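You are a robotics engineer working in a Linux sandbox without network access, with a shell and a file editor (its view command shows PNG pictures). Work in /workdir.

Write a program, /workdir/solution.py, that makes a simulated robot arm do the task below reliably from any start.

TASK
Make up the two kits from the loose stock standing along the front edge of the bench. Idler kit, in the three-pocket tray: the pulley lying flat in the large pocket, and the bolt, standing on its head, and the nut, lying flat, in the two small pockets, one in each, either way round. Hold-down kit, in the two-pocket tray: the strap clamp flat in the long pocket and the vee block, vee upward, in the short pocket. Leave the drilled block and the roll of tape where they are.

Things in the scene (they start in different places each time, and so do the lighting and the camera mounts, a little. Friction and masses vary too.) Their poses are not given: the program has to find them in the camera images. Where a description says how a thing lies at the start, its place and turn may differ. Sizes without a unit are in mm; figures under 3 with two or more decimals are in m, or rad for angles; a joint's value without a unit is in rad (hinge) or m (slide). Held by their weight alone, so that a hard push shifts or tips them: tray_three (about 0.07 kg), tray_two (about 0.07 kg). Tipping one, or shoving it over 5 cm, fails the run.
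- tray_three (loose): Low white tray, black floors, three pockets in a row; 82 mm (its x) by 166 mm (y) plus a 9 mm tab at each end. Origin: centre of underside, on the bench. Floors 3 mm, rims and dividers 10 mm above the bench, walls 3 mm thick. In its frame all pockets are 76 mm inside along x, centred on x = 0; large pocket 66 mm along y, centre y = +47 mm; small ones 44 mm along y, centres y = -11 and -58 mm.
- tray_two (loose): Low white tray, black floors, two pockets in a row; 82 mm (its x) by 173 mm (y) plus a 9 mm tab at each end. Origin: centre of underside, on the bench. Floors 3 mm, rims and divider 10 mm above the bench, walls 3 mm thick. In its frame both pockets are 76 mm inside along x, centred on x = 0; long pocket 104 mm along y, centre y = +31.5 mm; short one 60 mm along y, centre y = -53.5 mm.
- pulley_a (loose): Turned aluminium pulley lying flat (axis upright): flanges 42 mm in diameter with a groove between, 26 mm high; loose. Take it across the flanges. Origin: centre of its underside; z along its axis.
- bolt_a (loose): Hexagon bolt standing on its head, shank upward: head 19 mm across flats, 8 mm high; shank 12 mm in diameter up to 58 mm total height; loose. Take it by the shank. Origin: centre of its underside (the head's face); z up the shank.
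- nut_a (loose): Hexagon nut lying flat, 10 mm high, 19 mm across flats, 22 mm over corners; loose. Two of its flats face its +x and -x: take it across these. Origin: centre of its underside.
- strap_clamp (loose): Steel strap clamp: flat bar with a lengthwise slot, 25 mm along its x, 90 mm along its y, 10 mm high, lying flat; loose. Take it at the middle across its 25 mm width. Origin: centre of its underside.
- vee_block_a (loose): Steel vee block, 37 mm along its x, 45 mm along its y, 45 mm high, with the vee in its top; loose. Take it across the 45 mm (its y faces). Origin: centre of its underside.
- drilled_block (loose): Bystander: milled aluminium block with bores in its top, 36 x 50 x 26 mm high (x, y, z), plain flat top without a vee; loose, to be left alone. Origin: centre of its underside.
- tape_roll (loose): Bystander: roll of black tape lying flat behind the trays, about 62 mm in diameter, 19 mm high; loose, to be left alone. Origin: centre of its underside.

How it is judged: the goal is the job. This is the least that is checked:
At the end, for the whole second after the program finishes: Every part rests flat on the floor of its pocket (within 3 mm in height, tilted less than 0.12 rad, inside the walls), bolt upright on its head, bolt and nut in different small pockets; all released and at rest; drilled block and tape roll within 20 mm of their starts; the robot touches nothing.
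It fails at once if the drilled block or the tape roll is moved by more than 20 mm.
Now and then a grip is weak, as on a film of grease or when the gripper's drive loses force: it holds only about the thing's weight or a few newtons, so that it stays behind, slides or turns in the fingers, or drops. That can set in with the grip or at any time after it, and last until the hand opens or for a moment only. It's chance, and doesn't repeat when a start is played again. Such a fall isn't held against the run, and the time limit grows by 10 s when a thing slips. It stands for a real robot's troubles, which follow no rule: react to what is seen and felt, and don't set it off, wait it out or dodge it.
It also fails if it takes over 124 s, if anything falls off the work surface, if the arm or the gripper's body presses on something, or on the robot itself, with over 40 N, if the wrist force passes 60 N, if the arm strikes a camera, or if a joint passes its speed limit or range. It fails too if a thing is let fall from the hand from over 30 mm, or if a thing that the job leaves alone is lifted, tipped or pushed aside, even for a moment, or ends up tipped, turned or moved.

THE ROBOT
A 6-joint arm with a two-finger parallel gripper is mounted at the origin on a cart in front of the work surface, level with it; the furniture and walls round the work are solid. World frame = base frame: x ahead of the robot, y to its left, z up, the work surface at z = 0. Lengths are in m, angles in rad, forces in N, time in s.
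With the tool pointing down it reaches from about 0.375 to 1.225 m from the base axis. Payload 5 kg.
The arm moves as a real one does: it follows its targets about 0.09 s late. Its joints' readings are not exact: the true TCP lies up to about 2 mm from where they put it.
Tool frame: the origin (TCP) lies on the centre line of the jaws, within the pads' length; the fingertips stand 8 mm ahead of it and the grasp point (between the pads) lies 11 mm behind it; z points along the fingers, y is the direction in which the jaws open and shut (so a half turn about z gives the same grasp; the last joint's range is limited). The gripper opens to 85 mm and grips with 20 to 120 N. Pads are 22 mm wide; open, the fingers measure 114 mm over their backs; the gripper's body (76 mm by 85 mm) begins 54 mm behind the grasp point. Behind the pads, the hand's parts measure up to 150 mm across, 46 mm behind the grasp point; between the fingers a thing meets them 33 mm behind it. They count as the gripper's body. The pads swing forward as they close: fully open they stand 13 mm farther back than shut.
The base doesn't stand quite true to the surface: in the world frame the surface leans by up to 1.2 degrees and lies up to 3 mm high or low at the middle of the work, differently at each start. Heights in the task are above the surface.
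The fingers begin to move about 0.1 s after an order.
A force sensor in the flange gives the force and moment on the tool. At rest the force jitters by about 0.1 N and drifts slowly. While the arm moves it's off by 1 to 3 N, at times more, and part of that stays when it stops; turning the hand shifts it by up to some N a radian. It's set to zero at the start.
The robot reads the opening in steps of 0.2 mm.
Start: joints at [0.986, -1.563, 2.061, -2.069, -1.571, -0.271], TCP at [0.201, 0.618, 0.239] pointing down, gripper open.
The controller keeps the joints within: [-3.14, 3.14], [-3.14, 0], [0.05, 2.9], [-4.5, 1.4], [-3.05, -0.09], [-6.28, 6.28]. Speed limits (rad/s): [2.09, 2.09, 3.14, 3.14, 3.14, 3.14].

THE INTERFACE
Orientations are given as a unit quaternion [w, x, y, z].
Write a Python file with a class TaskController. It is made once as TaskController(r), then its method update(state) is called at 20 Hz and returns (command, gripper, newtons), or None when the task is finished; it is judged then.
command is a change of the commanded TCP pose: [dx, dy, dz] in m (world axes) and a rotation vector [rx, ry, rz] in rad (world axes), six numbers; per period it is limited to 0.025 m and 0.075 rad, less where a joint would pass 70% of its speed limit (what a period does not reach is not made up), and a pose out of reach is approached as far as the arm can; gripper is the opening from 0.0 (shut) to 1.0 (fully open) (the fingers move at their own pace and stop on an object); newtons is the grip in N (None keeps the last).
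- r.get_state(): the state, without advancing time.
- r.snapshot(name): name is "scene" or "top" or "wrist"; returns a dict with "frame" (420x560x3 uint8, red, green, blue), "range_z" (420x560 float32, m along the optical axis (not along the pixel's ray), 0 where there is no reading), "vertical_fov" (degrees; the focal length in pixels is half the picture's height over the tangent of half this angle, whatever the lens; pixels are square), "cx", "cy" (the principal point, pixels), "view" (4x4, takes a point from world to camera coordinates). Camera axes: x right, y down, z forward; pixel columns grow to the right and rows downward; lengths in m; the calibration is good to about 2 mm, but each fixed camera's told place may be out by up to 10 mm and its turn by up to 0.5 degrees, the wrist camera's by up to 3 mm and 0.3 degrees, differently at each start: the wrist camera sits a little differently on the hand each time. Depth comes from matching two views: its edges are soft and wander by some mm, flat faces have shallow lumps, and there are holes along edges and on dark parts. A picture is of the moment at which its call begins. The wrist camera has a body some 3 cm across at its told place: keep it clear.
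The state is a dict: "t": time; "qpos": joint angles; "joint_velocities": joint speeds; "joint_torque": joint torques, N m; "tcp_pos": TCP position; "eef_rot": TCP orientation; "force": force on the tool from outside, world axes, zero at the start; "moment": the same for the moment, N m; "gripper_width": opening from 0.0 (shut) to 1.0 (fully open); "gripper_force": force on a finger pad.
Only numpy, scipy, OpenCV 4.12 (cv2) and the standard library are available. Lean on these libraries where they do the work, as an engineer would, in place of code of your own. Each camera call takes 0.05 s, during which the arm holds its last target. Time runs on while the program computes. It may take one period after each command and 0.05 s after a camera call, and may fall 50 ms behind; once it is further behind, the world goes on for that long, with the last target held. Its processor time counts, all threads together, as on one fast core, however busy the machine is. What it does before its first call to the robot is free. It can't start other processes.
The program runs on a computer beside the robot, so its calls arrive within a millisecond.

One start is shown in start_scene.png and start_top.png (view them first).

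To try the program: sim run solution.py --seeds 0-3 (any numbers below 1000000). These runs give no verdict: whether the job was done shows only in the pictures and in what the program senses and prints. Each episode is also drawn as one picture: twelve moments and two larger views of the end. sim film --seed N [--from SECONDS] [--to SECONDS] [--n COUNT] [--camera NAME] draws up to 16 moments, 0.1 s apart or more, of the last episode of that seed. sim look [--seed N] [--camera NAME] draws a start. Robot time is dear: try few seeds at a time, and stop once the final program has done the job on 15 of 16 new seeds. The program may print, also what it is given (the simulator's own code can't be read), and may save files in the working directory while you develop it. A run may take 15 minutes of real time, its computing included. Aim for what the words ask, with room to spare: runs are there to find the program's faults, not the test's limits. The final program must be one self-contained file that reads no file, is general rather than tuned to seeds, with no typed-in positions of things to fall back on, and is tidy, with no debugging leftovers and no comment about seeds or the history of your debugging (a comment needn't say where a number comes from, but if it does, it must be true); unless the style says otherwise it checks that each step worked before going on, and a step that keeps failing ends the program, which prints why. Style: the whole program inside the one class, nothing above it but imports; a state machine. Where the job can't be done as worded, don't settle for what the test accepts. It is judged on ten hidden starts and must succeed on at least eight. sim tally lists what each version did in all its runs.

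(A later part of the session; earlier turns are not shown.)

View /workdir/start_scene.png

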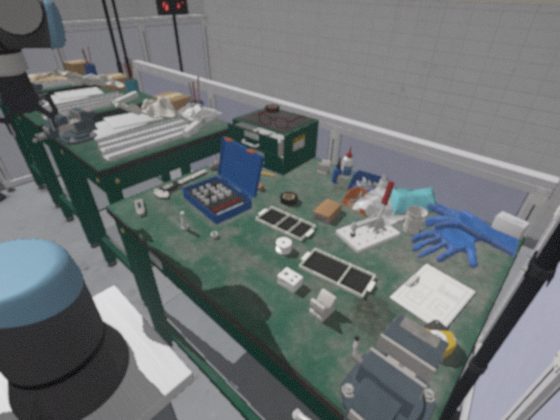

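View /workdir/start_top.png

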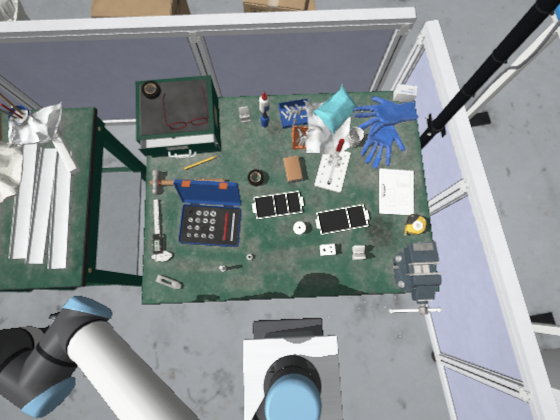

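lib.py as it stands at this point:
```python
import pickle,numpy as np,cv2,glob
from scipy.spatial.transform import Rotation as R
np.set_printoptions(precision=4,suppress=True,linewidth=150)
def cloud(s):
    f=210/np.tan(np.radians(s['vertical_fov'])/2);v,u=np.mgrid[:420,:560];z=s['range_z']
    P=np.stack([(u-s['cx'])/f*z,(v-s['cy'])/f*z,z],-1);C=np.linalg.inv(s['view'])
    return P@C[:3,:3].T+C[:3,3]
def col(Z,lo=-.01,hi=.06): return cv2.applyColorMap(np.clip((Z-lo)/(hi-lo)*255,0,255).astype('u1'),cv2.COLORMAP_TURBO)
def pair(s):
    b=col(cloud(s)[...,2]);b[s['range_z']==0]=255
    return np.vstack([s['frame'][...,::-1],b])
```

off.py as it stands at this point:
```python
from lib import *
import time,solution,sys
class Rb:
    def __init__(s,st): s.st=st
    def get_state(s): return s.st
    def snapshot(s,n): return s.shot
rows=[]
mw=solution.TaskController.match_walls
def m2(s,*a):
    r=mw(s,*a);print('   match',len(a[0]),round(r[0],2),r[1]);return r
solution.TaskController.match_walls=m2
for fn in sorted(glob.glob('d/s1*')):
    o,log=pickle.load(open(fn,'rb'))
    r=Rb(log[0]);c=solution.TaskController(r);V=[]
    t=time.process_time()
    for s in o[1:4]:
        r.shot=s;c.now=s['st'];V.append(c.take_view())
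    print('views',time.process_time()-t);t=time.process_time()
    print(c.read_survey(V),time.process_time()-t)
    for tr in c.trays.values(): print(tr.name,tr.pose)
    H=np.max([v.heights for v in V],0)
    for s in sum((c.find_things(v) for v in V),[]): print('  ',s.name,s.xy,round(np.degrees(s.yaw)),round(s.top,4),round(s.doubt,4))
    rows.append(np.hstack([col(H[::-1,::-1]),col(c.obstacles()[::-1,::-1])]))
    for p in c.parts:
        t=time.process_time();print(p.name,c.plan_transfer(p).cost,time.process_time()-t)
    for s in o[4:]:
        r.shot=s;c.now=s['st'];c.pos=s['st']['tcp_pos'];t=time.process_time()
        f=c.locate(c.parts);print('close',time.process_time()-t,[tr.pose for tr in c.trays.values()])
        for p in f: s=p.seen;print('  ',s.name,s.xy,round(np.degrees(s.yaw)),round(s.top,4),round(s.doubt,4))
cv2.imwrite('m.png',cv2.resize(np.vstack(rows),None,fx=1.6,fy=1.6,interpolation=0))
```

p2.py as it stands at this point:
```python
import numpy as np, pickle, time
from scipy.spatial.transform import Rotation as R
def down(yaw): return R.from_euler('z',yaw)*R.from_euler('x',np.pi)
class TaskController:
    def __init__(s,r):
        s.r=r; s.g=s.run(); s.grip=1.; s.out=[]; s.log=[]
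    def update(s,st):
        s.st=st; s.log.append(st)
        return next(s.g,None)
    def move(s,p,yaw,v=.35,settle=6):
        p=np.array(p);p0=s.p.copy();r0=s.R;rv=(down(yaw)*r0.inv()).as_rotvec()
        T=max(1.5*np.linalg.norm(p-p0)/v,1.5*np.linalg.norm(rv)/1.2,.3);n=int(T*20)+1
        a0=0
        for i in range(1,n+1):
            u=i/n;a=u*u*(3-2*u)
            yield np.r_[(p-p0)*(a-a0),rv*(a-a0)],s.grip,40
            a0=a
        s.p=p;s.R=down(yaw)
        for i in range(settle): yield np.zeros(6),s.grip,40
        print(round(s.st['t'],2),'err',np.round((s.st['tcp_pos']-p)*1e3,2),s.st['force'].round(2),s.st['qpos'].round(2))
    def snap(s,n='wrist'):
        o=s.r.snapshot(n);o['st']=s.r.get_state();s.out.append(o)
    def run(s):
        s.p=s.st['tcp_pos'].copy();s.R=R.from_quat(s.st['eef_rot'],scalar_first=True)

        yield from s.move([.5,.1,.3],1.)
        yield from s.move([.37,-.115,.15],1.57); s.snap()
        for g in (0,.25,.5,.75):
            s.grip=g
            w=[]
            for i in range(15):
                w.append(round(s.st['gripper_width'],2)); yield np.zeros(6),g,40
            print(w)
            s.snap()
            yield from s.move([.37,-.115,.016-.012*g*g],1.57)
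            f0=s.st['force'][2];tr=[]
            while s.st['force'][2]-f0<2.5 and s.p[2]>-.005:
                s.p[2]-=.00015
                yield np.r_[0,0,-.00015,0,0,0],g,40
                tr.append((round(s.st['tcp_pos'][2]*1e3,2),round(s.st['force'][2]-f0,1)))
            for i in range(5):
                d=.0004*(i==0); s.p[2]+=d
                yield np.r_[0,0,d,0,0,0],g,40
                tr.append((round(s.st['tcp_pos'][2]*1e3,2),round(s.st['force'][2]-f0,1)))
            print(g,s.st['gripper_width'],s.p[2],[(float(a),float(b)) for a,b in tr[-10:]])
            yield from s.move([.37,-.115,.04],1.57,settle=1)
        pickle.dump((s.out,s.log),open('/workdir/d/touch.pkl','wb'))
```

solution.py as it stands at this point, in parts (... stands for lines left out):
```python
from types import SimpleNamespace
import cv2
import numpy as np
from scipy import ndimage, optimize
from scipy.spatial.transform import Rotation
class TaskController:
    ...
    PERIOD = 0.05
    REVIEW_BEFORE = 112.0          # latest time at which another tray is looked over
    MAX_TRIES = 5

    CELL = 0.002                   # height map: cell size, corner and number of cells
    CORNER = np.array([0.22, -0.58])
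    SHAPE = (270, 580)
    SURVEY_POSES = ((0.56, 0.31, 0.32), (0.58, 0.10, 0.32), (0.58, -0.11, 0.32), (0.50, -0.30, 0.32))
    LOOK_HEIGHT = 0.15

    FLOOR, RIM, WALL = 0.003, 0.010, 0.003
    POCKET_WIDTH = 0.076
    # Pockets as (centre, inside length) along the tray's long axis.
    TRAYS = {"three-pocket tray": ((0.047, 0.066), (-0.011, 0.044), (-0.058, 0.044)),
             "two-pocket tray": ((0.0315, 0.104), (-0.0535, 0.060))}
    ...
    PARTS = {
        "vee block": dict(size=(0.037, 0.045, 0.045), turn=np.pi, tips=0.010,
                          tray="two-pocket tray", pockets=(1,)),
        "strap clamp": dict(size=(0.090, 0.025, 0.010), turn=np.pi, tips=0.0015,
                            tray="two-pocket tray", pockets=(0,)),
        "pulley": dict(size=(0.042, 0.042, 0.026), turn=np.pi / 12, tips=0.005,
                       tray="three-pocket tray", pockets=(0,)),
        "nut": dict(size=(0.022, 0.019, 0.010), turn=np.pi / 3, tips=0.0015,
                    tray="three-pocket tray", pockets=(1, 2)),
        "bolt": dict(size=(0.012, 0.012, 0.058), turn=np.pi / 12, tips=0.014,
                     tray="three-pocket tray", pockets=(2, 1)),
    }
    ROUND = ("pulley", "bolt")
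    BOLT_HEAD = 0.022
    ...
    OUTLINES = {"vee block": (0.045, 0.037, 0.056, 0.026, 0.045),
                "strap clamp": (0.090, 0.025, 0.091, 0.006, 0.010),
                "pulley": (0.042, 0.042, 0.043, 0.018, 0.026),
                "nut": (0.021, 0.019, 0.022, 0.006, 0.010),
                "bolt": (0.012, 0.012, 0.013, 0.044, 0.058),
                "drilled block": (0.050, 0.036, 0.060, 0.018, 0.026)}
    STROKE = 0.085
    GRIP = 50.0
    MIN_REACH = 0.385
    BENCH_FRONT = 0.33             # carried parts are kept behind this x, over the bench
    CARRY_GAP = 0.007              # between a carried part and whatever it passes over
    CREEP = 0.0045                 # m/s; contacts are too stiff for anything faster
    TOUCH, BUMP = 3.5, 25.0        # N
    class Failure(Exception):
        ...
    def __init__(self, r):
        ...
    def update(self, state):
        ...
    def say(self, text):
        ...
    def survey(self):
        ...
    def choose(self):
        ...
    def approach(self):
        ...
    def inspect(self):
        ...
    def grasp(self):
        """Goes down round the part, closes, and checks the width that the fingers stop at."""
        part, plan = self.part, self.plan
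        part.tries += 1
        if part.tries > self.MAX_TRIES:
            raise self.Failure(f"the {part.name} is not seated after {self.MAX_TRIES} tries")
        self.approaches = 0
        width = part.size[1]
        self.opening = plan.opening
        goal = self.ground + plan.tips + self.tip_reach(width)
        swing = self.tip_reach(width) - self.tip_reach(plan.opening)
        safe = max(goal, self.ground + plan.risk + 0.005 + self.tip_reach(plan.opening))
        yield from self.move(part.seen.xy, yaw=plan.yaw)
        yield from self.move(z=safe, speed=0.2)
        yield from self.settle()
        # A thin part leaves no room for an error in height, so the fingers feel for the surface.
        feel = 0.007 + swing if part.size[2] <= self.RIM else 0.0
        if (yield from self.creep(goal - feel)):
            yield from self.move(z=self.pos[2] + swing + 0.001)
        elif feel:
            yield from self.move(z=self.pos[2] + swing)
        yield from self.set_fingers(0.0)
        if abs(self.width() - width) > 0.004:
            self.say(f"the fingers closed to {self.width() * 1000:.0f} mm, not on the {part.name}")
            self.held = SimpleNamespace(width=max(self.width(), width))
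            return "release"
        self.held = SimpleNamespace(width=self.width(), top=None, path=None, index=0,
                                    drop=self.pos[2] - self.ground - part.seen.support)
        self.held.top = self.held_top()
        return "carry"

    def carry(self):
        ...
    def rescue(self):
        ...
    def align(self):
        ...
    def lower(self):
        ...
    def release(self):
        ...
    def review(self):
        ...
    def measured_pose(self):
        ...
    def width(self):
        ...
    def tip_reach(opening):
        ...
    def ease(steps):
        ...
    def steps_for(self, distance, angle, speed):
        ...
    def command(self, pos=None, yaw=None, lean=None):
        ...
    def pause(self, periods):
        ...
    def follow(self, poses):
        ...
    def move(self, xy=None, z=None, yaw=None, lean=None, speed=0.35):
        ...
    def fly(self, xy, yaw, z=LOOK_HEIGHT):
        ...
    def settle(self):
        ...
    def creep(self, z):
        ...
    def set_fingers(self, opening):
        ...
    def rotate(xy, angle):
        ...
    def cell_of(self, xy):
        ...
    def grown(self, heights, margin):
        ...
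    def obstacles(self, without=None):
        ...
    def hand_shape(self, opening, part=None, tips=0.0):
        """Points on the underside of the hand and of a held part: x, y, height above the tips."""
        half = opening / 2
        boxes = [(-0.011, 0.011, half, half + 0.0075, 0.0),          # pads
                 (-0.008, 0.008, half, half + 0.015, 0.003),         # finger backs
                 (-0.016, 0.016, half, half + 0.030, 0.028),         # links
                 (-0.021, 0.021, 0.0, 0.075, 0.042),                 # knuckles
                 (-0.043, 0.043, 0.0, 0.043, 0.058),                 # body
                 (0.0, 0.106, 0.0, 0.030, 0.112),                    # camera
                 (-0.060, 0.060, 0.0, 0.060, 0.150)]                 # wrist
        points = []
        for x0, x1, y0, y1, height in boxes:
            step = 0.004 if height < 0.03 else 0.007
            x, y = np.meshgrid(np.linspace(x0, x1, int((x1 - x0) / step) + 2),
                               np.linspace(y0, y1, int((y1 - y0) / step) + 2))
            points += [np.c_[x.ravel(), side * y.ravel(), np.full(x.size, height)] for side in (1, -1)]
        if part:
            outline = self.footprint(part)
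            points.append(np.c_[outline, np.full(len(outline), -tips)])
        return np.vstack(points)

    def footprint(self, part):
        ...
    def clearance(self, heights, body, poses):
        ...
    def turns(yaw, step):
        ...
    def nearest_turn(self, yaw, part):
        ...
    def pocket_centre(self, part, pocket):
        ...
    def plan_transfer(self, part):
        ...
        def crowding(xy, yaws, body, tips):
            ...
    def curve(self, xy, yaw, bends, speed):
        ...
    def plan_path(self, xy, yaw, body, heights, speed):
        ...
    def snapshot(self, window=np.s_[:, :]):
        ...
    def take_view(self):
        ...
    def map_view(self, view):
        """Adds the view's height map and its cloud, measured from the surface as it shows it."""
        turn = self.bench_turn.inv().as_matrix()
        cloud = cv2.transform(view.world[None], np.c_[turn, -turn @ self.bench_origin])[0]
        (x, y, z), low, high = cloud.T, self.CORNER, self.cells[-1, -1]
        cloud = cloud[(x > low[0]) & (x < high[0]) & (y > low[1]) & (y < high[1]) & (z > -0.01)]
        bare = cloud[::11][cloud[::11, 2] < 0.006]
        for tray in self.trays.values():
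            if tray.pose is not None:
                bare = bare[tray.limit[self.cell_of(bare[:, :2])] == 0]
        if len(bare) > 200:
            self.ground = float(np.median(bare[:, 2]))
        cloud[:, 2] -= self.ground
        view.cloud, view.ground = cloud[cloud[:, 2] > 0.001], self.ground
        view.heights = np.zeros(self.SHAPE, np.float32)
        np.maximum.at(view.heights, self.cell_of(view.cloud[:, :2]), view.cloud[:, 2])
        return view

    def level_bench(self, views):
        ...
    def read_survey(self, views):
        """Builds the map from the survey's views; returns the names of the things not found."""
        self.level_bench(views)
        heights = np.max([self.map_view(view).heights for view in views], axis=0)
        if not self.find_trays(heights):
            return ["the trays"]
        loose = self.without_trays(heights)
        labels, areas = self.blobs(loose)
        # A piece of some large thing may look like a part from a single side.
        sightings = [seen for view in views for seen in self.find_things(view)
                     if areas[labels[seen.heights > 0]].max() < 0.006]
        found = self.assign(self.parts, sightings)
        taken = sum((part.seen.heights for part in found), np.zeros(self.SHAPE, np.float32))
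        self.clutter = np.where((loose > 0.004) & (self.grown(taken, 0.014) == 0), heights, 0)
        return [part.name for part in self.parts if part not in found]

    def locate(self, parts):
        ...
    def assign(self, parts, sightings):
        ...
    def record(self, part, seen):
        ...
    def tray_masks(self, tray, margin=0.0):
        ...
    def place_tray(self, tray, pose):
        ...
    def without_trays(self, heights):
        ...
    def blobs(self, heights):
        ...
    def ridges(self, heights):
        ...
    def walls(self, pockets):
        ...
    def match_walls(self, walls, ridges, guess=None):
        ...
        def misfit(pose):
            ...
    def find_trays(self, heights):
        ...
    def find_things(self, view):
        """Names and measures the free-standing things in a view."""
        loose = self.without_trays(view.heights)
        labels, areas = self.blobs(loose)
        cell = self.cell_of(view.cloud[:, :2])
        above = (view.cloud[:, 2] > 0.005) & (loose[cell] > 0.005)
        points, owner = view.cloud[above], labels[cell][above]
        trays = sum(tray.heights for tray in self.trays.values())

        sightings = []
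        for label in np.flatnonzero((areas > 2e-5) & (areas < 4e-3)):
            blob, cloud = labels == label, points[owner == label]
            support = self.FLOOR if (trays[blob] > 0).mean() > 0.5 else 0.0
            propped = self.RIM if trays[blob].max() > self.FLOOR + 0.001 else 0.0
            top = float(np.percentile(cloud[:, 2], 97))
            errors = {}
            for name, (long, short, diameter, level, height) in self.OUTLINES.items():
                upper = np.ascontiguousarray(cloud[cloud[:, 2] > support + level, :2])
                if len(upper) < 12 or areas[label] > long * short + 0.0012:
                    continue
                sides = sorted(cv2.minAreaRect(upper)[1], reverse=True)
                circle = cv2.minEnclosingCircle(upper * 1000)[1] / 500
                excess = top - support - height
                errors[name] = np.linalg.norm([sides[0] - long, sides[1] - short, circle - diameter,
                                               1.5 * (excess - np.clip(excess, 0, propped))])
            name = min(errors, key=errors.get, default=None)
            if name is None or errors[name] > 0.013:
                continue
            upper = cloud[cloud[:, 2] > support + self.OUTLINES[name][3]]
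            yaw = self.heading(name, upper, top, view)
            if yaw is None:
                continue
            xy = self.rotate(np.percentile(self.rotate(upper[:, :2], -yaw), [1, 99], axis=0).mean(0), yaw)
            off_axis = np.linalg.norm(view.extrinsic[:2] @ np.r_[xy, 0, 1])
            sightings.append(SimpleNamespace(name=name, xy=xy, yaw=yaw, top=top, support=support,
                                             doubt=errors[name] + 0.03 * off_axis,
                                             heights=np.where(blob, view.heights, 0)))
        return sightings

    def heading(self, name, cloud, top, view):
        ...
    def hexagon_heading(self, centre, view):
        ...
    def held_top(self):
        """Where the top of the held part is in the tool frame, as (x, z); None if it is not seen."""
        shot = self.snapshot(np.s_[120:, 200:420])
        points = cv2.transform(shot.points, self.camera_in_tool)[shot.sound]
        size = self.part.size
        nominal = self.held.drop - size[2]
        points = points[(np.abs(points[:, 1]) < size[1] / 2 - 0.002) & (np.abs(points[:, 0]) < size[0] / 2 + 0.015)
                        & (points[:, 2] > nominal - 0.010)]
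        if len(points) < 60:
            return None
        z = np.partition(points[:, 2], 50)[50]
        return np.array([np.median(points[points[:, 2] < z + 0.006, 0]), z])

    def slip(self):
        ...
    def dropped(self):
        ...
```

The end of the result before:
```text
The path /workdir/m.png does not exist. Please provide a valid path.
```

```bash
cd /workdir; sed -i 's/c.plan_transfer(p).cost/c.plan_transfer(p)/' off.py; python3 off.py | grep -E "None"; python3 - <<'E'
import cv2
im=cv2.imread('/workdir/m.png');print(im.shape)
E
```

View /workdir/m.png

```text
strap clamp None 0.017497953000001232
(1296, 1856, 3)
```

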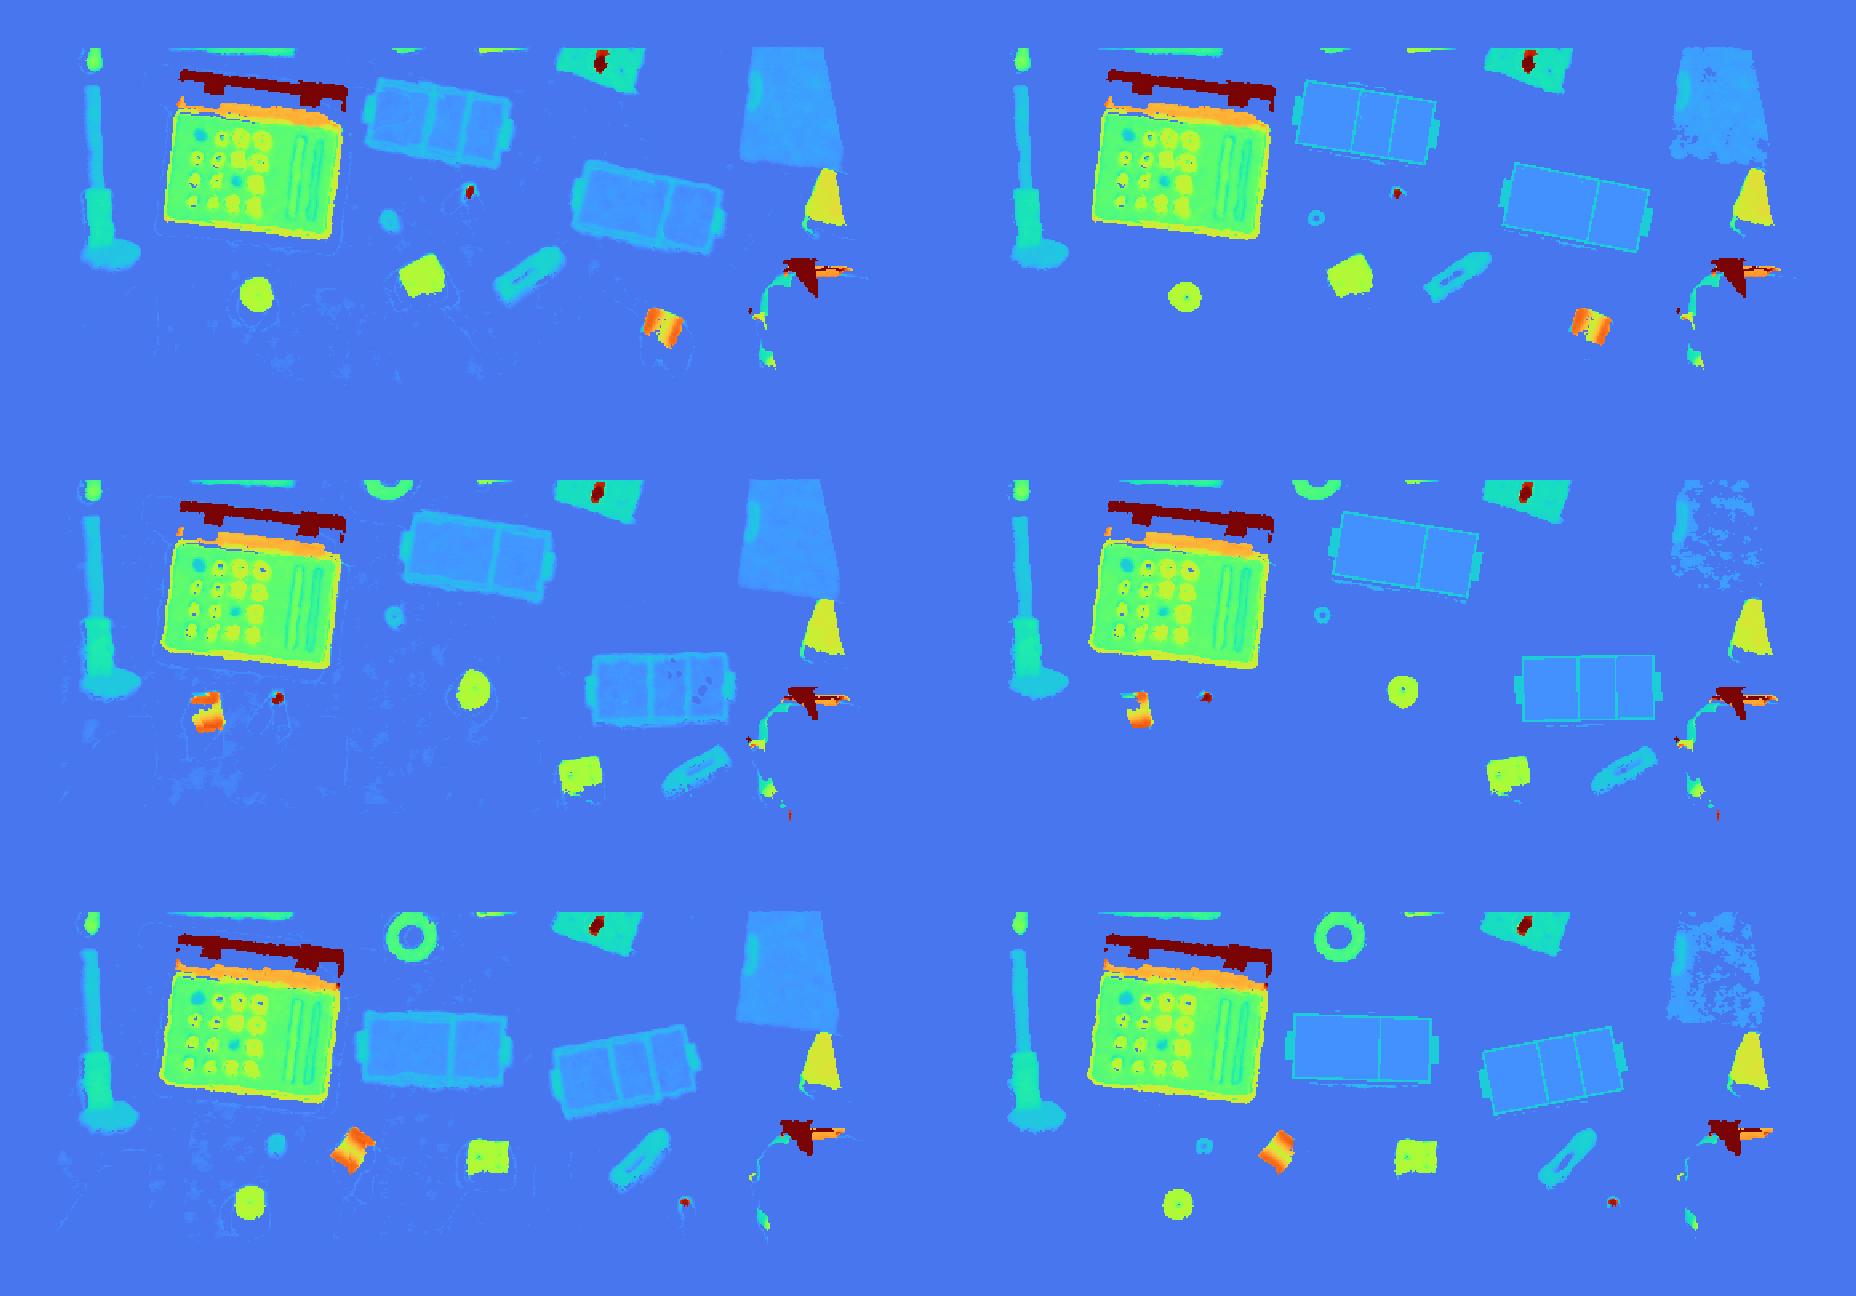

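```bash
cd /workdir; python3 - <<'E'
from lib import *
import solution
o,log=pickle.load(open('d/touch.pkl','rb'))
class Rb:
    def get_state(s): return log[0]
    def snapshot(s,n): return s.shot
r=Rb();c=solution.TaskController(r)
r.shot=o[0];c.now=o[0]['st'];c.take_view()
for s in o:
    r.shot=s;v=c.snapshot();P=cv2.transform(v.points,c.camera_in_tool)[v.sound]*1000
    w=s['st']['gripper_width']*85;tip=c.tip_reach(w/1000)*1000
    print('w',round(w),end=': ')
    for u in (0,3,6,10,15,20,25,30,35,40,45,50):
        m=(tip-P[:,2]>u)&(tip-P[:,2]<u+3)&(P[:,0]>-12)
        if m.sum()>10: print(f'u{u}:y{np.percentile(abs(P[m,1]),98)-w/2:.0f}/x{np.percentile(P[m,0],95):.0f}',end=' ')
    print()
E
python3 - <<'E'
s=open('/workdir/solution.py').read()
def rep(a,b):
    global s
    assert s.count(a)==1,(s.count(a),a)
    s=s.replace(a,b)
rep('''    SURVEY_POSES = ((0.56, 0.31, 0.32), (0.58, 0.10, 0.32), (0.58, -0.11, 0.32), (0.50, -0.30, 0.32))
''','''    SURVEY_POSES = ((0.42, 0.32, 0.27), (0.43, 0.11, 0.27), (0.43, -0.10, 0.27), (0.42, -0.31, 0.27),
                    (0.59, -0.22, 0.32), (0.60, -0.02, 0.32), (0.60, 0.18, 0.32))
''')
rep("        if not self.find_trays(heights):\n","""        sharpest = np.argmin([view.off_axis for view in views], axis=0)
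        if not self.find_trays(np.choose(sharpest, [view.heights for view in views])):
""")
rep('''        view.cloud, view.ground = cloud[cloud[:, 2] > 0.001], self.ground
''','''        covered = np.zeros(self.SHAPE, np.uint8)
        covered[self.cell_of(cloud[:, :2])] = 1
        sideways = cv2.transform(self.cells, view.extrinsic[:2, (0, 1, 3)])
        view.off_axis = np.where(self.grown(covered, 0.002), np.hypot(sideways[..., 0], sideways[..., 1]), 1.0)
        view.cloud, view.ground = cloud[cloud[:, 2] > 0.001], self.ground
''')
rep('''            off_axis = np.linalg.norm(view.extrinsic[:2] @ np.r_[xy, 0, 1])
''','')
rep("0.03 * off_axis,","0.03 * view.off_axis[blob].min(),")
open('/workdir/solution.py','w').write(s)
E
python3 off.py | grep -E "match|^\[" | head -12
cat > mk.sh <<'E'
#!/bin/bash
# dev build = solution + tracing (+ optional extra file)
cat solution.py trace.txt $1 > dev.py
E
chmod +x mk.sh
cat > trace.txt <<'E'

import pickle, time
Base = TaskController
class Spy:
    def __init__(s, r): s.r = r; s.shots = []; s.c = None
    def get_state(s): return s.r.get_state()
    def snapshot(s, n):
        o = s.r.snapshot(n); o['st'] = s.c.now; o['state'] = s.c.state; o['part'] = s.c.part and s.c.part.name
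        s.shots.append(o); return o
class TaskController(Base):
    def __init__(s, r):
        s.spy = Spy(r); s.spy.c = s; super().__init__(s.spy); s.last = None; s.tops = []; s.log = []; s.line = ''
    def held_top(s):
        t = super().held_top(); s.tops.append(None if t is None else (t * 1000).round(1)); return t
    def creep(s, z):
        r = yield from super().creep(z)
        s.line += f' creep({r},{(s.pos[2]-z)*1000:.1f})'
        return r
    def match_walls(s, *a):
        r = super().match_walls(*a)
        if s.state != 'survey': s.line += f' tray({r[0]:.2f},{((r[1]-a[2])*1000).round(1)})'
        else: s.line += f' {r[0]:.2f}'
        return r
    def update(s, st):
        out = super().update(st); s.log.append((s.state, st))
        if s.state != s.last:
            s.last = s.state; s.line += f' {s.state}@{st["t"]:.1f}'
            p = s.part
            if s.state in ('grasp', 'choose', 'review') and p:
                s.line += f' [{p.name} {p.seen.xy.round(4)} top {p.seen.top*1000:.1f} doubt {p.seen.doubt*1000:.1f} yaw {s.plan.yaw:.2f}>{s.plan.place_yaw:.2f} cost {s.plan.cost:.1f}]'
                if s.state != 'grasp':
                    tr = s.trays[p.tray]
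                    if p.pocket is not None: s.line += f' off {(s.rotate(p.seen.xy - s.pocket_centre(p, p.pocket), -tr.pose[2])*1000).round(1)}'
            if s.state == 'align': s.line += f' z{s.pos[2]*1000:.0f} w{s.width()*1000:.1f} gf{st["gripper_force"]:.0f}'
            if s.state == 'release':
                T = np.array([t for t in s.tops if t is not None]); 
                if len(T): s.line += f' tops n{len(T)}/{len(s.tops)} ref{T[0]} lo{(T-T[0]).min(0).round(1)} hi{(T-T[0]).max(0).round(1)}'
                s.tops = []
            if s.state in ('choose', 'done', 'carry'): print('   ', s.line); s.line = ''
        if out is None:
            pickle.dump((s.spy.shots, s.log), open(f'/workdir/d/r{s.log and time.time():.0f}_{len(s.log)}.pkl', 'wb'))
        return out
E
./mk.sh; sim run dev.py --seeds 1
```

```text
w 85: u3:y2/x10 u6:y7/x11 u10:y13/x12 u15:y14/x12 u20:y13/x12 u25:y13/x12 u30:y13/x11 u35:y7/x12 u40:y17/x13 u45:y23/x14 u50:y26/x13 
w 0: u6:y8/x12 u10:y13/x12 u15:y14/x11 u20:y14/x11 u25:y14/x12 u30:y14/x12 u35:y7/x12 u40:y12/x13 u45:y22/x14 u50:y33/x14 
w 21: u6:y5/x12 u10:y13/x12 u15:y14/x12 u20:y14/x12 u25:y13/x12 u30:y13/x12 u35:y7/x12 u40:y8/x12 u45:y22/x14 u50:y30/x14 
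w 43: u6:y8/x11 u10:y14/x12 u15:y14/x12 u20:y14/x12 u25:y14/x12 u30:y13/x12 u35:y7/x12 u40:y11/x12 u45:y22/x14 u50:y31/x14 
w 64: u3:y-1/x8 u6:y7/x11 u10:y13/x12 u15:y13/x12 u20:y12/x12 u25:y13/x11 u30:y14/x12 u35:y7/x12 u40:y8/x13 u45:y22/x14 u50:y28/x13 
   match 248 0.6 [0.6068 0.0328 1.3774]
   match 324 0.6 [0.6068 0.0328 1.3765]
   match 324 0.46 [0.6068 0.0327 4.5177]
   match 290 0.5 [0.6071 0.0343 1.3766]
   match 290 0.5 [0.607  0.034  4.5192]
   match 248 0.58 [ 0.502  -0.2288  1.3567]
   match 324 0.43 [ 0.504  -0.219   1.3567]
   match 324 0.42 [ 0.4999 -0.2383  4.4951]
   match 290 0.61 [ 0.5018 -0.2292  1.3542]
   match 290 0.54 [ 0.5019 -0.229   4.4982]
[] 1.7201006199999997
   match 290 0.76 [ 0.5035 -0.2311  1.3601]
seed 1: stopped at 72.48 s: the program stopped with an error, or used up its computing time (72.48 s, 0.42 s of it while the program computed)
  peaks (forces smoothed over 0.04 s; joint_speed as a share of its limit): {'wrist_N': 23.38, 'joint_speed': 0.46}
  printed:
    Traceback (most recent call last):
      File "/workdir/dev.py", line 879, in update
        pickle.dump((s.spy.shots, s.log), open(f'/workdir/d/r{s.log and time.time():.0f}_{len(s.log)}.pkl', 'wb'))
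        ~~~~~~~~~~~^^^^^^^^^^^^^^^^^^^^^^^^^^^^^^^^^^^^^^^^^^^^^^^^^^^^^^^^^^^^^^^^^^^^^^^^^^^^^^^^^^^^^^^^^^^^^^^
    OSError: [Errno 27] File too large
         survey@0.0 0.65 0.64 0.52 0.54 0.54 0.54 0.41 0.41 0.55 0.50 choose@8.4
         approach@9.0 inspect@10.2 grasp@10.4 [vee block [0.4024 0.1363] top 45.2 doubt 4.4 yaw 0.90>1.53 cost 0.3] creep(False,0.0) carry@12.2
    [ 19.2 s] the vee block is seated
         align@14.1 z32 w44.2 gf51 tray(0.37,[  0.6  -3.4 -20.4]) lower@14.5 creep(True,7.0) release@17.9 tops n7/7 ref[  1.9 -31.5] lo[ 0.  -0.8] hi[0.3 2.3] inspect@19.0 tray(0.55,[ 0.1 -0.2  3.9]) choose@19.2 [vee block [ 0.5245 -0.0176] top 48.1 doubt 2.7 yaw 0.90>1.53 cost 0.3] off [0.5 2.6]
         approach@19.3 inspect@20.6 grasp@20.7 [pulley [0.3331 0.2618] top 26.7 doubt 5.6 yaw 2.09>2.02 cost 1.3] creep(False,-0.0) carry@22.5
    [ 31.9 s] the pulley is seated
         align@26.6 z44 w39.8 gf50 tray(0.27,[ -2.   -2.9 -14.5]) lower@26.9 creep(True,6.9) release@30.6 tops n16/16 ref[  1.6 -16.3] lo[-0.1 -3. ] hi[0.3 1.3] inspect@31.7 tray(0.66,[ 0.9 -0.7  3.4]) choose@31.9 [pulley [ 0.4915 -0.1581] top 29.6 doubt 5.3 yaw 2.09>2.02 cost 1.3] off [0.7 2.1]
         approach@32.0 inspect@33.5 grasp@33.7 [nut [0.4088 0.2306] top 10.3 doubt 3.6 yaw 2.15>1.75 cost 1.5] creep(True,3.7) carry@37.4
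    [ 47.1 s] the nut is seated
         align@41.7 z44 w16.6 gf49 tray(0.57,[0.9 0.4 8.1]) lower@42.0 creep(True,6.9) release@45.7 tops n16/16 ref[ 1.4 -3. ] lo[-1.3 -0.2] hi[1.7 0.3] inspect@46.9 tray(0.75,[ 0.3 -0.4 -1.6]) choose@47.1 [nut [ 0.5032 -0.2159] top 13.3 doubt 3.6 yaw 2.15>1.75 cost 1.5] off [0. 2.]
         approach@47.2 inspect@47.9 grasp@48.1 [bolt [ 0.3348 -0.2821] top 58.3 doubt 4.5 yaw 1.83>1.75 cost 0.2] creep(False,0.0) carry@49.8
    [ 56.7 s] the bolt is seated
         align@51.7 z39 w10.6 gf49 tray(0.52,[0.5 0.4 3.2]) lower@52.0 creep(True,6.6) release@55.4 tops n7/7 ref[  1.2 -35.1] lo[-0.2 -0.1] hi[0. 0.] inspect@56.5 tray(0.60,[ 0.3 -0.3 -5.6]) choose@56.7 [bolt [ 0.512  -0.2616] top 61.0 doubt 4.0 yaw 1.83>1.75 cost 0.2] off [0.5 2.2]
         approach@56.8 inspect@57.5 tray(0.66,[-0.3 -2.8  2.3]) grasp@57.7 [strap clamp [ 0.3928 -0.2256] top 10.6 doubt 1.7 yaw 2.37>1.52 cost 2.1] creep(True,3.7) carry@61.5
    [ 70.5 s] the strap clamp is seated
         align@65.1 z42 w23.3 gf49 tray(0.32,[-0.9  1.1  2.6]) lower@65.4 creep(True,6.9) release@69.1 tops n14/14 ref[ 5.9 -3.1] lo[-0.7 -0.1] hi[0.3 0.2] inspect@70.3 tray(0.54,[-0.6 -0.7 -7.2]) choose@70.5 [strap clamp [0.5286 0.0684] top 13.5 doubt 2.2 yaw 2.37>1.52 cost 2.1] off [1.2 1.8]
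    [ 72.4 s] both kits are made up
         review@70.6 [strap clamp [0.5286 0.0684] top 13.5 doubt 2.2 yaw 2.37>1.52 cost 2.1] off [1.2 1.8] tray(0.67,[ 0.7 -0.7  6.1]) tray(0.72,[-0.7  3.1  3.1]) done@72.4
seed 1 drawn, picture: /workdir/pics/film_7_1.png
1 run
```

View /workdir/pics/film_7_1.png

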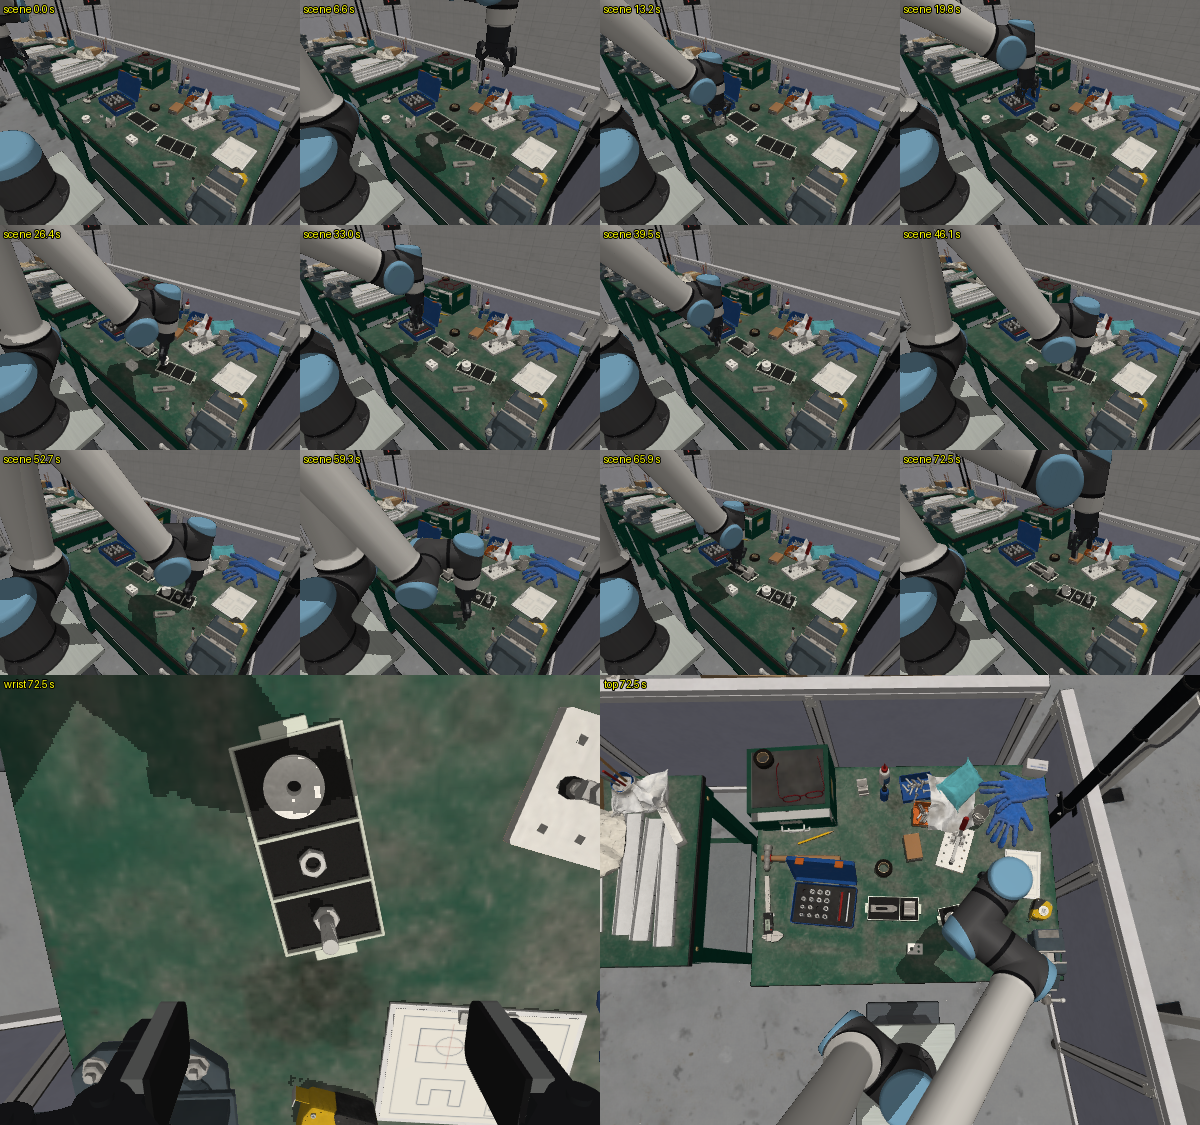

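```bash
cd /workdir; rm -f d/r*; python3 - <<'E'
s=open('/workdir/solution.py').read()
def rep(a,b):
    global s
    assert s.count(a)==1,(s.count(a),a)
    s=s.replace(a,b)
rep('''                 (-0.008, 0.008, half, half + 0.015, 0.003),         # finger backs
                 (-0.016, 0.016, half, half + 0.030, 0.028),         # links
                 (-0.021, 0.021, 0.0, 0.075, 0.042),                 # knuckles
''','''                 (-0.011, 0.011, half, half + 0.015, 0.005),         # finger backs
                 (-0.016, 0.016, half, half + 0.032, 0.039),         # links
                 (-0.021, 0.021, 0.0, 0.075, 0.048),                 # knuckles
''')
rep("if abs(self.width() - width) > 0.004:","if not -0.005 < self.width() - width < 0.004:")
rep('''        if len(points) < 60:
            return None
        z = np.partition(points[:, 2], 50)[50]
''','''        if len(points) <= 300:
            return None
        z = np.partition(points[:, 2], 300)[300]
''')
open('/workdir/solution.py','w').write(s)
t=open('trace.txt').read()
a=t.index("        if out is None:")
t=t[:a]+'''        return out
    def say(s, text):
        super().say(text)
        if 'seated' not in text and 'made up' not in text:
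            print('   ', s.line, s.tops[-8:]); s.line = ''
            pickle.dump((s.spy.shots[-7:], s.log[-60:], s.bench_turn, s.bench_origin, [t.pose for t in s.trays.values()]), open(f'/workdir/d/e{time.time():.0f}_{s.now["t"]:.1f}.pkl', 'wb'))
'''
open('trace.txt','w').write(t)
E
./mk.sh; sim run dev.py --seeds 2-5
```

```text
seed 2: ran (67.38 s, 0.38 s of it while the program computed)
  peaks (forces smoothed over 0.04 s; joint_speed as a share of its limit): {'wrist_N': 29.68, 'joint_speed': 0.45}
  printed:
         survey@0.0 0.54 0.56 0.43 0.45 0.46 0.51 0.41 0.43 0.57 0.49 choose@8.5
         approach@9.0 inspect@11.0 grasp@11.2 [vee block [ 0.3537 -0.2528] top 45.7 doubt 2.6 yaw -0.37>-1.78 cost 0.6] creep(False,0.0) carry@13.0
    [ 20.5 s] the vee block is seated
         align@15.5 z32 w44.2 gf51 tray(0.22,[  3.2   0.5 -12.5]) lower@15.9 creep(True,6.9) release@19.2 tops n10/10 ref[  3.7 -29.5] lo[-0.2  0. ] hi[0.1 0.1] inspect@20.3 tray(0.73,[-0.9  1.5  7.3]) choose@20.5 [vee block [ 0.4917 -0.2808] top 48.4 doubt 1.7 yaw -0.37>-1.78 cost 0.6] off [-1.5  1.1]
         approach@20.6 inspect@21.6 grasp@21.8 [strap clamp [ 0.4207 -0.083 ] top 10.8 doubt 1.6 yaw -0.98>-1.78 cost 0.7] creep(True,5.5) carry@25.2
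    [ 32.2 s] the strap clamp is seated
         align@26.8 z26 w24.4 gf16 tray(0.45,[-1.2 -0.9  4.5]) lower@27.2 creep(True,5.4) release@30.9 tops n6/6 ref[15.3 -1.5] lo[-0.5 -0.2] hi[0. 0.] inspect@32.0 tray(0.68,[-0.3  1.5 -3.3]) choose@32.2 [strap clamp [ 0.5082 -0.1971] top 13.7 doubt 1.5 yaw -0.98>-1.78 cost 0.7] off [-1.5  1.1]
         approach@32.3 inspect@34.1 grasp@34.3 [pulley [0.39   0.2573] top 26.7 doubt 4.6 yaw -1.83>-1.75 cost 2.5] creep(False,-0.0) carry@36.1
    [ 44.6 s] the pulley is seated
         align@39.3 z40 w39.9 gf50 tray(0.47,[ -0.1   3.2 -18.7]) lower@39.6 creep(True,6.7) release@43.3 tops n13/13 ref[  1.8 -15. ] lo[0. 0.] hi[0.3 0.1] inspect@44.4 tray(0.66,[-0.6  0.6  3.5]) choose@44.6 [pulley [0.6149 0.0824] top 29.5 doubt 4.1 yaw -1.83>-1.75 cost 2.5] off [-0.4  1.1]
         approach@44.7 inspect@45.2 grasp@45.4 [nut [0.4875 0.0956] top 10.5 doubt 3.0 yaw -1.49>-1.77 cost 1.1] creep(True,5.5) carry@48.8
    [ 55.3 s] the nut is seated
         align@50.3 z26 w16.6 gf49 tray(0.45,[ 1.8 -1.3 -3. ]) lower@50.6 creep(True,6.8) release@54.0 tops n6/6 ref[ 4.7 -1.2] lo[-2.3  0. ] hi[0.  0.2] inspect@55.1 tray(0.70,[-0.7  1.3  3.9]) choose@55.3 [nut [0.6052 0.0245] top 13.2 doubt 2.6 yaw -1.49>-1.77 cost 1.1] off [-1.3  0.5]
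         approach@55.4 inspect@55.8 tray(0.58,[ 1.1 -1.6 -0.3]) grasp@56.0 [bolt [ 0.5194 -0.0053] top 58.3 doubt 4.5 yaw -1.83>-1.77 cost 0.2] creep(False,0.0) carry@57.7
    [ 63.8 s] the bolt is seated
         align@58.8 z39 w10.6 gf49 tray(0.30,[ 0.2 -0.1  1.3]) lower@59.2 creep(True,6.4) release@62.5 tops n4/4 ref[  2.6 -35.7] lo[0. 0.] hi[0.1 0. ] inspect@63.6 tray(0.50,[-0.   1.5 -7.8]) choose@63.8 [bolt [ 0.5965 -0.0215] top 61.4 doubt 6.0 yaw -1.83>-1.77 cost 0.2] off [-1.2  1.1]
    [ 66.0 s] both kits are made up
         review@63.9 [bolt [ 0.5965 -0.0215] top 61.4 doubt 6.0 yaw -1.83>-1.77 cost 0.2] off [-1.2  1.1] tray(0.72,[-1.8  0.7  2.6]) tray(0.72,[ 0.1  0.1 -0.8]) done@66.0
seed 3: ran (82.02 s, 0.42 s of it while the program computed)
  peaks (forces smoothed over 0.04 s; joint_speed as a share of its limit): {'wrist_N': 29.38, 'joint_speed': 0.56}
  printed:
         survey@0.0 0.65 0.53 0.55 0.72 0.64 0.62 0.60 0.50 0.54 0.52 choose@8.4
         approach@9.0 inspect@10.8 grasp@11.0 [vee block [0.4046 0.3181] top 45.2 doubt 3.6 yaw -1.42>-1.74 cost 0.3] creep(False,0.0) carry@12.8
    [ 22.4 s] the vee block is seated
         align@17.2 z54 w44.2 gf51 tray(0.25,[-0.7 -2.5 17. ]) lower@17.5 creep(True,7.3) release@21.1 tops n17/17 ref[  3.9 -28.3] lo[-0.4  0. ] hi[0.1 0. ] inspect@22.2 tray(0.68,[  1.    0.9 -12. ]) choose@22.4 [vee block [ 0.5956 -0.0717] top 48.2 doubt 3.9 yaw -1.42>-1.74 cost 0.3] off [-1.6  1. ]
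         approach@22.5 inspect@27.0 tray(0.64,[ -0.6  -0.7 -17.2]) grasp@27.1 [strap clamp [ 0.3361 -0.2905] top 10.6 doubt 2.0 yaw 2.09>1.40 cost 0.8] creep(True,2.3) carry@31.2
    [ 40.7 s] the strap clamp is seated
         align@35.4 z41 w23.3 gf49 tray(0.34,[0.7 3.7 8.1]) lower@35.7 creep(True,7.1) release@39.4 tops n16/16 ref[14.7 -3.7] lo[-0.2  0. ] hi[0.4 0.1] inspect@40.5 tray(0.63,[ -0.8  -0.3 -11.8]) choose@40.7 [strap clamp [0.6115 0.0173] top 13.4 doubt 1.6 yaw 2.09>1.40 cost 0.8] off [ 0.5 -0.4]
         approach@40.8 inspect@41.5 grasp@41.7 [pulley [ 0.4371 -0.0125] top 26.5 doubt 6.4 yaw 1.31>1.33 cost 1.2] creep(False,-0.0) carry@43.5
    [ 50.4 s] the pulley is seated
         align@45.4 z27 w39.6 gf50 tray(0.20,[ 0.5  2.7 12.6]) lower@45.7 creep(True,7.2) release@49.0 tops n7/7 ref[  1.3 -14. ] lo[-0.3  0. ] hi[0. 0.] inspect@50.2 tray(0.73,[-0.1  1.4  5. ]) choose@50.4 [pulley [ 0.4406 -0.201 ] top 29.6 doubt 7.2 yaw 1.31>1.33 cost 1.2] off [-1.3 -0.4]
         approach@50.5 inspect@51.6 grasp@51.8 [nut [0.53   0.0888] top 10.3 doubt 3.9 yaw 2.10>1.59 cost 1.2] creep(True,2.3) carry@55.8
    [ 64.6 s] the nut is seated
         align@59.4 z24 w16.8 gf49 tray(0.48,[ 0.8  0.5 -2.8]) lower@59.7 creep(True,7.1) release@63.2 tops n15/15 ref[ 3.6 -3.5] lo[-1.7  0. ] hi[0.7 0.2] inspect@64.4 tray(0.74,[ 0.1 -0.5 -1.1]) choose@64.6 [nut [ 0.4421 -0.2568] top 13.4 doubt 4.9 yaw 2.10>1.59 cost 1.2] off [0.8 0.2]
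         approach@64.7 inspect@66.5 grasp@66.7 [bolt [0.4247 0.2325] top 57.7 doubt 4.5 yaw 0.52>0.54 cost 0.1] creep(False,0.0) carry@68.5
    [ 78.5 s] the bolt is seated
         align@73.4 z42 w10.6 gf49 tray(0.57,[ 2.4 -1.6 -0.3]) lower@73.7 creep(True,7.1) release@77.2 tops n20/20 ref[  2.3 -34.7] lo[-0.4  0. ] hi[0.2 0.1] inspect@78.3 tray(0.77,[-0.4  0.2 -0.3]) choose@78.5 [bolt [ 0.4457 -0.3065] top 60.8 doubt 5.2 yaw 0.52>0.54 cost 0.1] off [-0.5 -0.5]
    [ 80.7 s] both kits are made up
         review@78.6 [bolt [ 0.4457 -0.3065] top 60.8 doubt 5.2 yaw 0.52>0.54 cost 0.1] off [-0.5 -0.5] tray(0.72,[-1.8  0.2 -1.1]) tray(0.74,[ 0.8 -1.2  7.5]) done@80.7
seed 4: ran (70.47 s, 0.42 s of it while the program computed)
  peaks (forces smoothed over 0.04 s; joint_speed as a share of its limit): {'wrist_N': 16.64, 'joint_speed': 0.44}
  printed:
         survey@0.0 0.57 0.44 0.45 0.60 0.53 0.51 0.55 0.43 0.42 0.42 choose@8.4
         approach@9.0 inspect@11.0 grasp@11.1 [vee block [ 0.3355 -0.2591] top 45.0 doubt 4.0 yaw -1.21>-1.73 cost 0.3] creep(False,0.0) carry@12.9
    [ 19.8 s] the vee block is seated
         align@14.7 z31 w44.3 gf42 tray(0.22,[-2.2 -4.  11. ]) lower@15.1 creep(True,7.9) release@18.5 tops n7/7 ref[  3.9 -27.8] lo[-0.2  0. ] hi[0.  0.1] inspect@19.6 tray(0.66,[  0.8   0.4 -12.6]) choose@19.8 [vee block [ 0.5011 -0.2547] top 48.0 doubt 3.3 yaw -1.21>-1.73 cost 0.3] off [-0.6  0.8]
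         approach@19.9 inspect@21.1 grasp@21.3 [strap clamp [0.4659 0.039 ] top 10.6 doubt 1.0 yaw -2.30>-1.73 cost 0.7] creep(True,5.0) carry@24.8
    [ 32.0 s] the strap clamp is seated
         align@26.9 z24 w23.3 gf49 tray(0.43,[-1.2 -0.8  7.3]) lower@27.2 creep(True,7.8) release@30.6 tops n8/8 ref[13.8 -0.5] lo[0. 0.] hi[0.5 0.1] inspect@31.8 tray(0.66,[ 0.3  1.6 -7. ]) choose@32.0 [strap clamp [ 0.513  -0.1705] top 13.5 doubt 1.7 yaw -2.30>-1.73 cost 0.7] off [-1.2  1. ]
         approach@32.1 inspect@34.1 grasp@34.2 [pulley [0.3868 0.3334] top 26.5 doubt 6.4 yaw -1.57>-1.50 cost 2.1] creep(False,-0.0) carry@36.1
    [ 45.4 s] the pulley is seated
         align@40.2 z45 w39.8 gf50 tray(0.46,[-1.4 -1.7 -0.7]) lower@40.5 creep(True,7.6) release@44.0 tops n16/16 ref[  2.4 -13.5] lo[-0.3  0. ] hi[0.  0.1] inspect@45.2 tray(0.67,[-0.4  0.5 -7.4]) choose@45.4 [pulley [0.6408 0.0729] top 29.2 doubt 6.5 yaw -1.57>-1.50 cost 2.1] off [-0.5  1. ]
         approach@45.5 inspect@46.0 tray(0.81,[ 0.4 -1.7  0.2]) grasp@46.2 [nut [0.5311 0.0073] top 10.3 doubt 4.0 yaw -1.46>-1.77 cost 1.1] creep(True,5.0) carry@49.7
    [ 56.0 s] the nut is seated
         align@50.9 z24 w16.6 gf49 tray(0.44,[ 0.3  0.5 -2.2]) lower@51.3 creep(True,7.6) release@54.7 tops n4/4 ref[ 3.4 -0.2] lo[-1.8  0. ] hi[0.  0.1] inspect@55.8 tray(0.69,[-0.3  1.   8.2]) choose@56.0 [nut [0.6304 0.0155] top 13.2 doubt 5.8 yaw -1.46>-1.77 cost 1.1] off [-0.7  0.2]
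         approach@56.1 inspect@57.4 grasp@57.5 [bolt [ 0.3751 -0.2044] top 57.6 doubt 5.9 yaw -1.83>-1.76 cost 0.2] creep(False,0.0) carry@59.3
    [ 67.0 s] the bolt is seated
         align@62.1 z38 w10.6 gf49 tray(0.28,[ 0.2 -1.4  8.6]) lower@62.4 creep(True,7.5) release@65.7 tops n11/11 ref[  2.8 -34.1] lo[-0.3  0. ] hi[0.1 0.1] inspect@66.8 tray(0.48,[ 0.4  1.  -8.7]) choose@67.0 [bolt [ 0.6212 -0.031 ] top 60.7 doubt 3.6 yaw -1.83>-1.76 cost 0.2] off [-0.8  1.1]
    [ 69.1 s] both kits are made up
         review@67.1 [bolt [ 0.6212 -0.031 ] top 60.7 doubt 3.6 yaw -1.83>-1.76 cost 0.2] off [-0.8  1.1] tray(0.70,[-0.5  1.3 -3.9]) tray(0.72,[ 0.5  0.5 -2.5]) done@69.1
seed 5: ran (73.52 s, 0.37 s of it while the program computed)
  peaks (forces smoothed over 0.04 s; joint_speed as a share of its limit): {'wrist_N': 26.56, 'joint_speed': 0.45}
  printed:
         survey@0.0 0.55 0.57 0.44 0.46 0.46 0.54 0.39 0.42 0.57 0.50 choose@8.4
         approach@8.9 inspect@10.6 tray(0.71,[ -2.3  -1.2 -22.5]) grasp@10.8 [vee block [ 0.5531 -0.1504] top 45.4 doubt 2.5 yaw -1.23>-1.79 cost 0.4] creep(False,0.0) carry@12.6
    [ 19.1 s] the vee block is seated
         align@14.0 z33 w44.3 gf51 tray(0.21,[-4.2 -2.2  1. ]) lower@14.4 creep(True,7.0) release@17.8 tops n5/5 ref[  4.5 -29. ] lo[0. 0.] hi[0.3 0. ] inspect@18.9 tray(0.71,[ 0.5  1.2 -2.9]) choose@19.1 [vee block [ 0.5982 -0.0322] top 48.4 doubt 3.0 yaw -1.23>-1.79 cost 0.4] off [-2.1  2.1]
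         approach@19.2 inspect@20.8 grasp@20.9 [strap clamp [0.3821 0.2308] top 10.7 doubt 1.2 yaw -0.45>-1.79 cost 0.9] creep(True,6.1) carry@24.2
    [ 32.8 s] the strap clamp is seated
         align@27.4 z43 w23.3 gf49 tray(0.44,[-1.4 -0.5  7.7]) lower@27.7 creep(True,6.7) release@31.5 tops n12/12 ref[ 8.  -0.6] lo[-1.  0.] hi[0.4 0.1] inspect@32.6 tray(0.65,[ 0.   0.9 -6.6]) choose@32.8 [strap clamp [0.6151 0.052 ] top 13.6 doubt 1.0 yaw -0.45>-1.79 cost 0.9] off [-1.5  2.2]
         approach@32.9 inspect@33.3 tray(0.68,[ 0.5 -2.2 -5.6]) grasp@33.5 [pulley [0.5058 0.0523] top 26.4 doubt 5.6 yaw -1.57>-1.16 cost 1.6] creep(False,-0.0) carry@35.3
    [ 42.1 s] the pulley is seated
         align@37.0 z28 w39.8 gf50 tray(0.44,[-0.2 -2.7  0.8]) lower@37.4 creep(True,7.0) release@40.8 tops n6/6 ref[  2.2 -14.6] lo[-0.2  0. ] hi[0.1 0.1] inspect@41.9 tray(0.71,[-0.3  0.7 -6.3]) choose@42.1 [pulley [ 0.4472 -0.0903] top 29.5 doubt 5.6 yaw -1.57>-1.16 cost 1.6] off [-1.3  1.5]
         approach@42.2 inspect@42.6 grasp@42.8 [nut [0.4348 0.0079] top 10.3 doubt 2.8 yaw -1.20>-1.69 cost 1.1] creep(True,6.1) carry@46.0
    [ 53.3 s] the nut is seated
         align@48.2 z26 w16.6 gf49 tray(0.42,[-0.1 -1.  -0.9]) lower@48.6 creep(True,6.9) release@51.9 tops n8/8 ref[ 4.6 -0.2] lo[-3.6  0. ] hi[0.6 0.1] inspect@53.1 tray(0.67,[-0.4  1.1  5.7]) choose@53.3 [nut [ 0.4407 -0.148 ] top 13.3 doubt 3.0 yaw -1.20>-1.69 cost 1.1] off [-1.5  0.8]
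         approach@53.4 inspect@53.8 tray(0.65,[ 1.8  1.1 -5.3]) grasp@54.0 [bolt [ 0.5181 -0.2106] top 58.1 doubt 4.9 yaw -1.57>-1.69 cost 0.2] creep(False,0.0) carry@55.7
    [ 56.4 s] the bolt has slipped by 17 mm
         rescue@56.2 [array([  2.7, -35.5], dtype=float32), array([  2.4, -18.6], dtype=float32), array([  2.1, -18.6], dtype=float32)]
    [ 60.9 s] felt no surface under the bolt
         lower@56.4 creep(False,0.0) [array([  2.7, -35.5], dtype=float32), array([  2.4, -18.6], dtype=float32), array([  2.1, -18.6], dtype=float32)]
         release@60.9 tops n3/3 ref[  2.7 -35.5] lo[-0.6  0. ] hi[ 0.  16.9] inspect@62.0 tray(0.56,[ 0.2 -0.2 -3.5]) grasp@62.2 [bolt [ 0.5159 -0.2105] top 58.1 doubt 4.4 yaw -1.57>-1.69 cost 0.2] creep(False,0.0) carry@64.0
    [ 70.2 s] the bolt is seated
         align@65.1 z39 w10.6 gf49 tray(0.27,[-1.3 -2.1 15.3]) lower@65.4 creep(True,6.7) release@68.9 tops n4/4 ref[  2.4 -35.5] lo[0. 0.] hi[0.2 0.1] inspect@70.0 tray(0.47,[  0.7   1.1 -12.3]) choose@70.2 [bolt [ 0.4352 -0.1943] top 61.4 doubt 4.1 yaw -1.57>-1.69 cost 0.2] off [-1.1  2.2]
    [ 72.2 s] both kits are made up
         review@70.3 [bolt [ 0.4352 -0.1943] top 61.4 doubt 4.1 yaw -1.57>-1.69 cost 0.2] off [-1.1  2.2] tray(0.72,[-1.5  1.1  6.4]) tray(0.71,[0.  2.8 3.2]) done@72.2
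seed 2 drawn, picture: /workdir/pics/film_11_2.png
seed 3 drawn, picture: /workdir/pics/film_11_3.png
seed 4 drawn, picture: /workdir/pics/film_11_4.png
seed 5 drawn, picture: /workdir/pics/film_11_5.png
4 run
```

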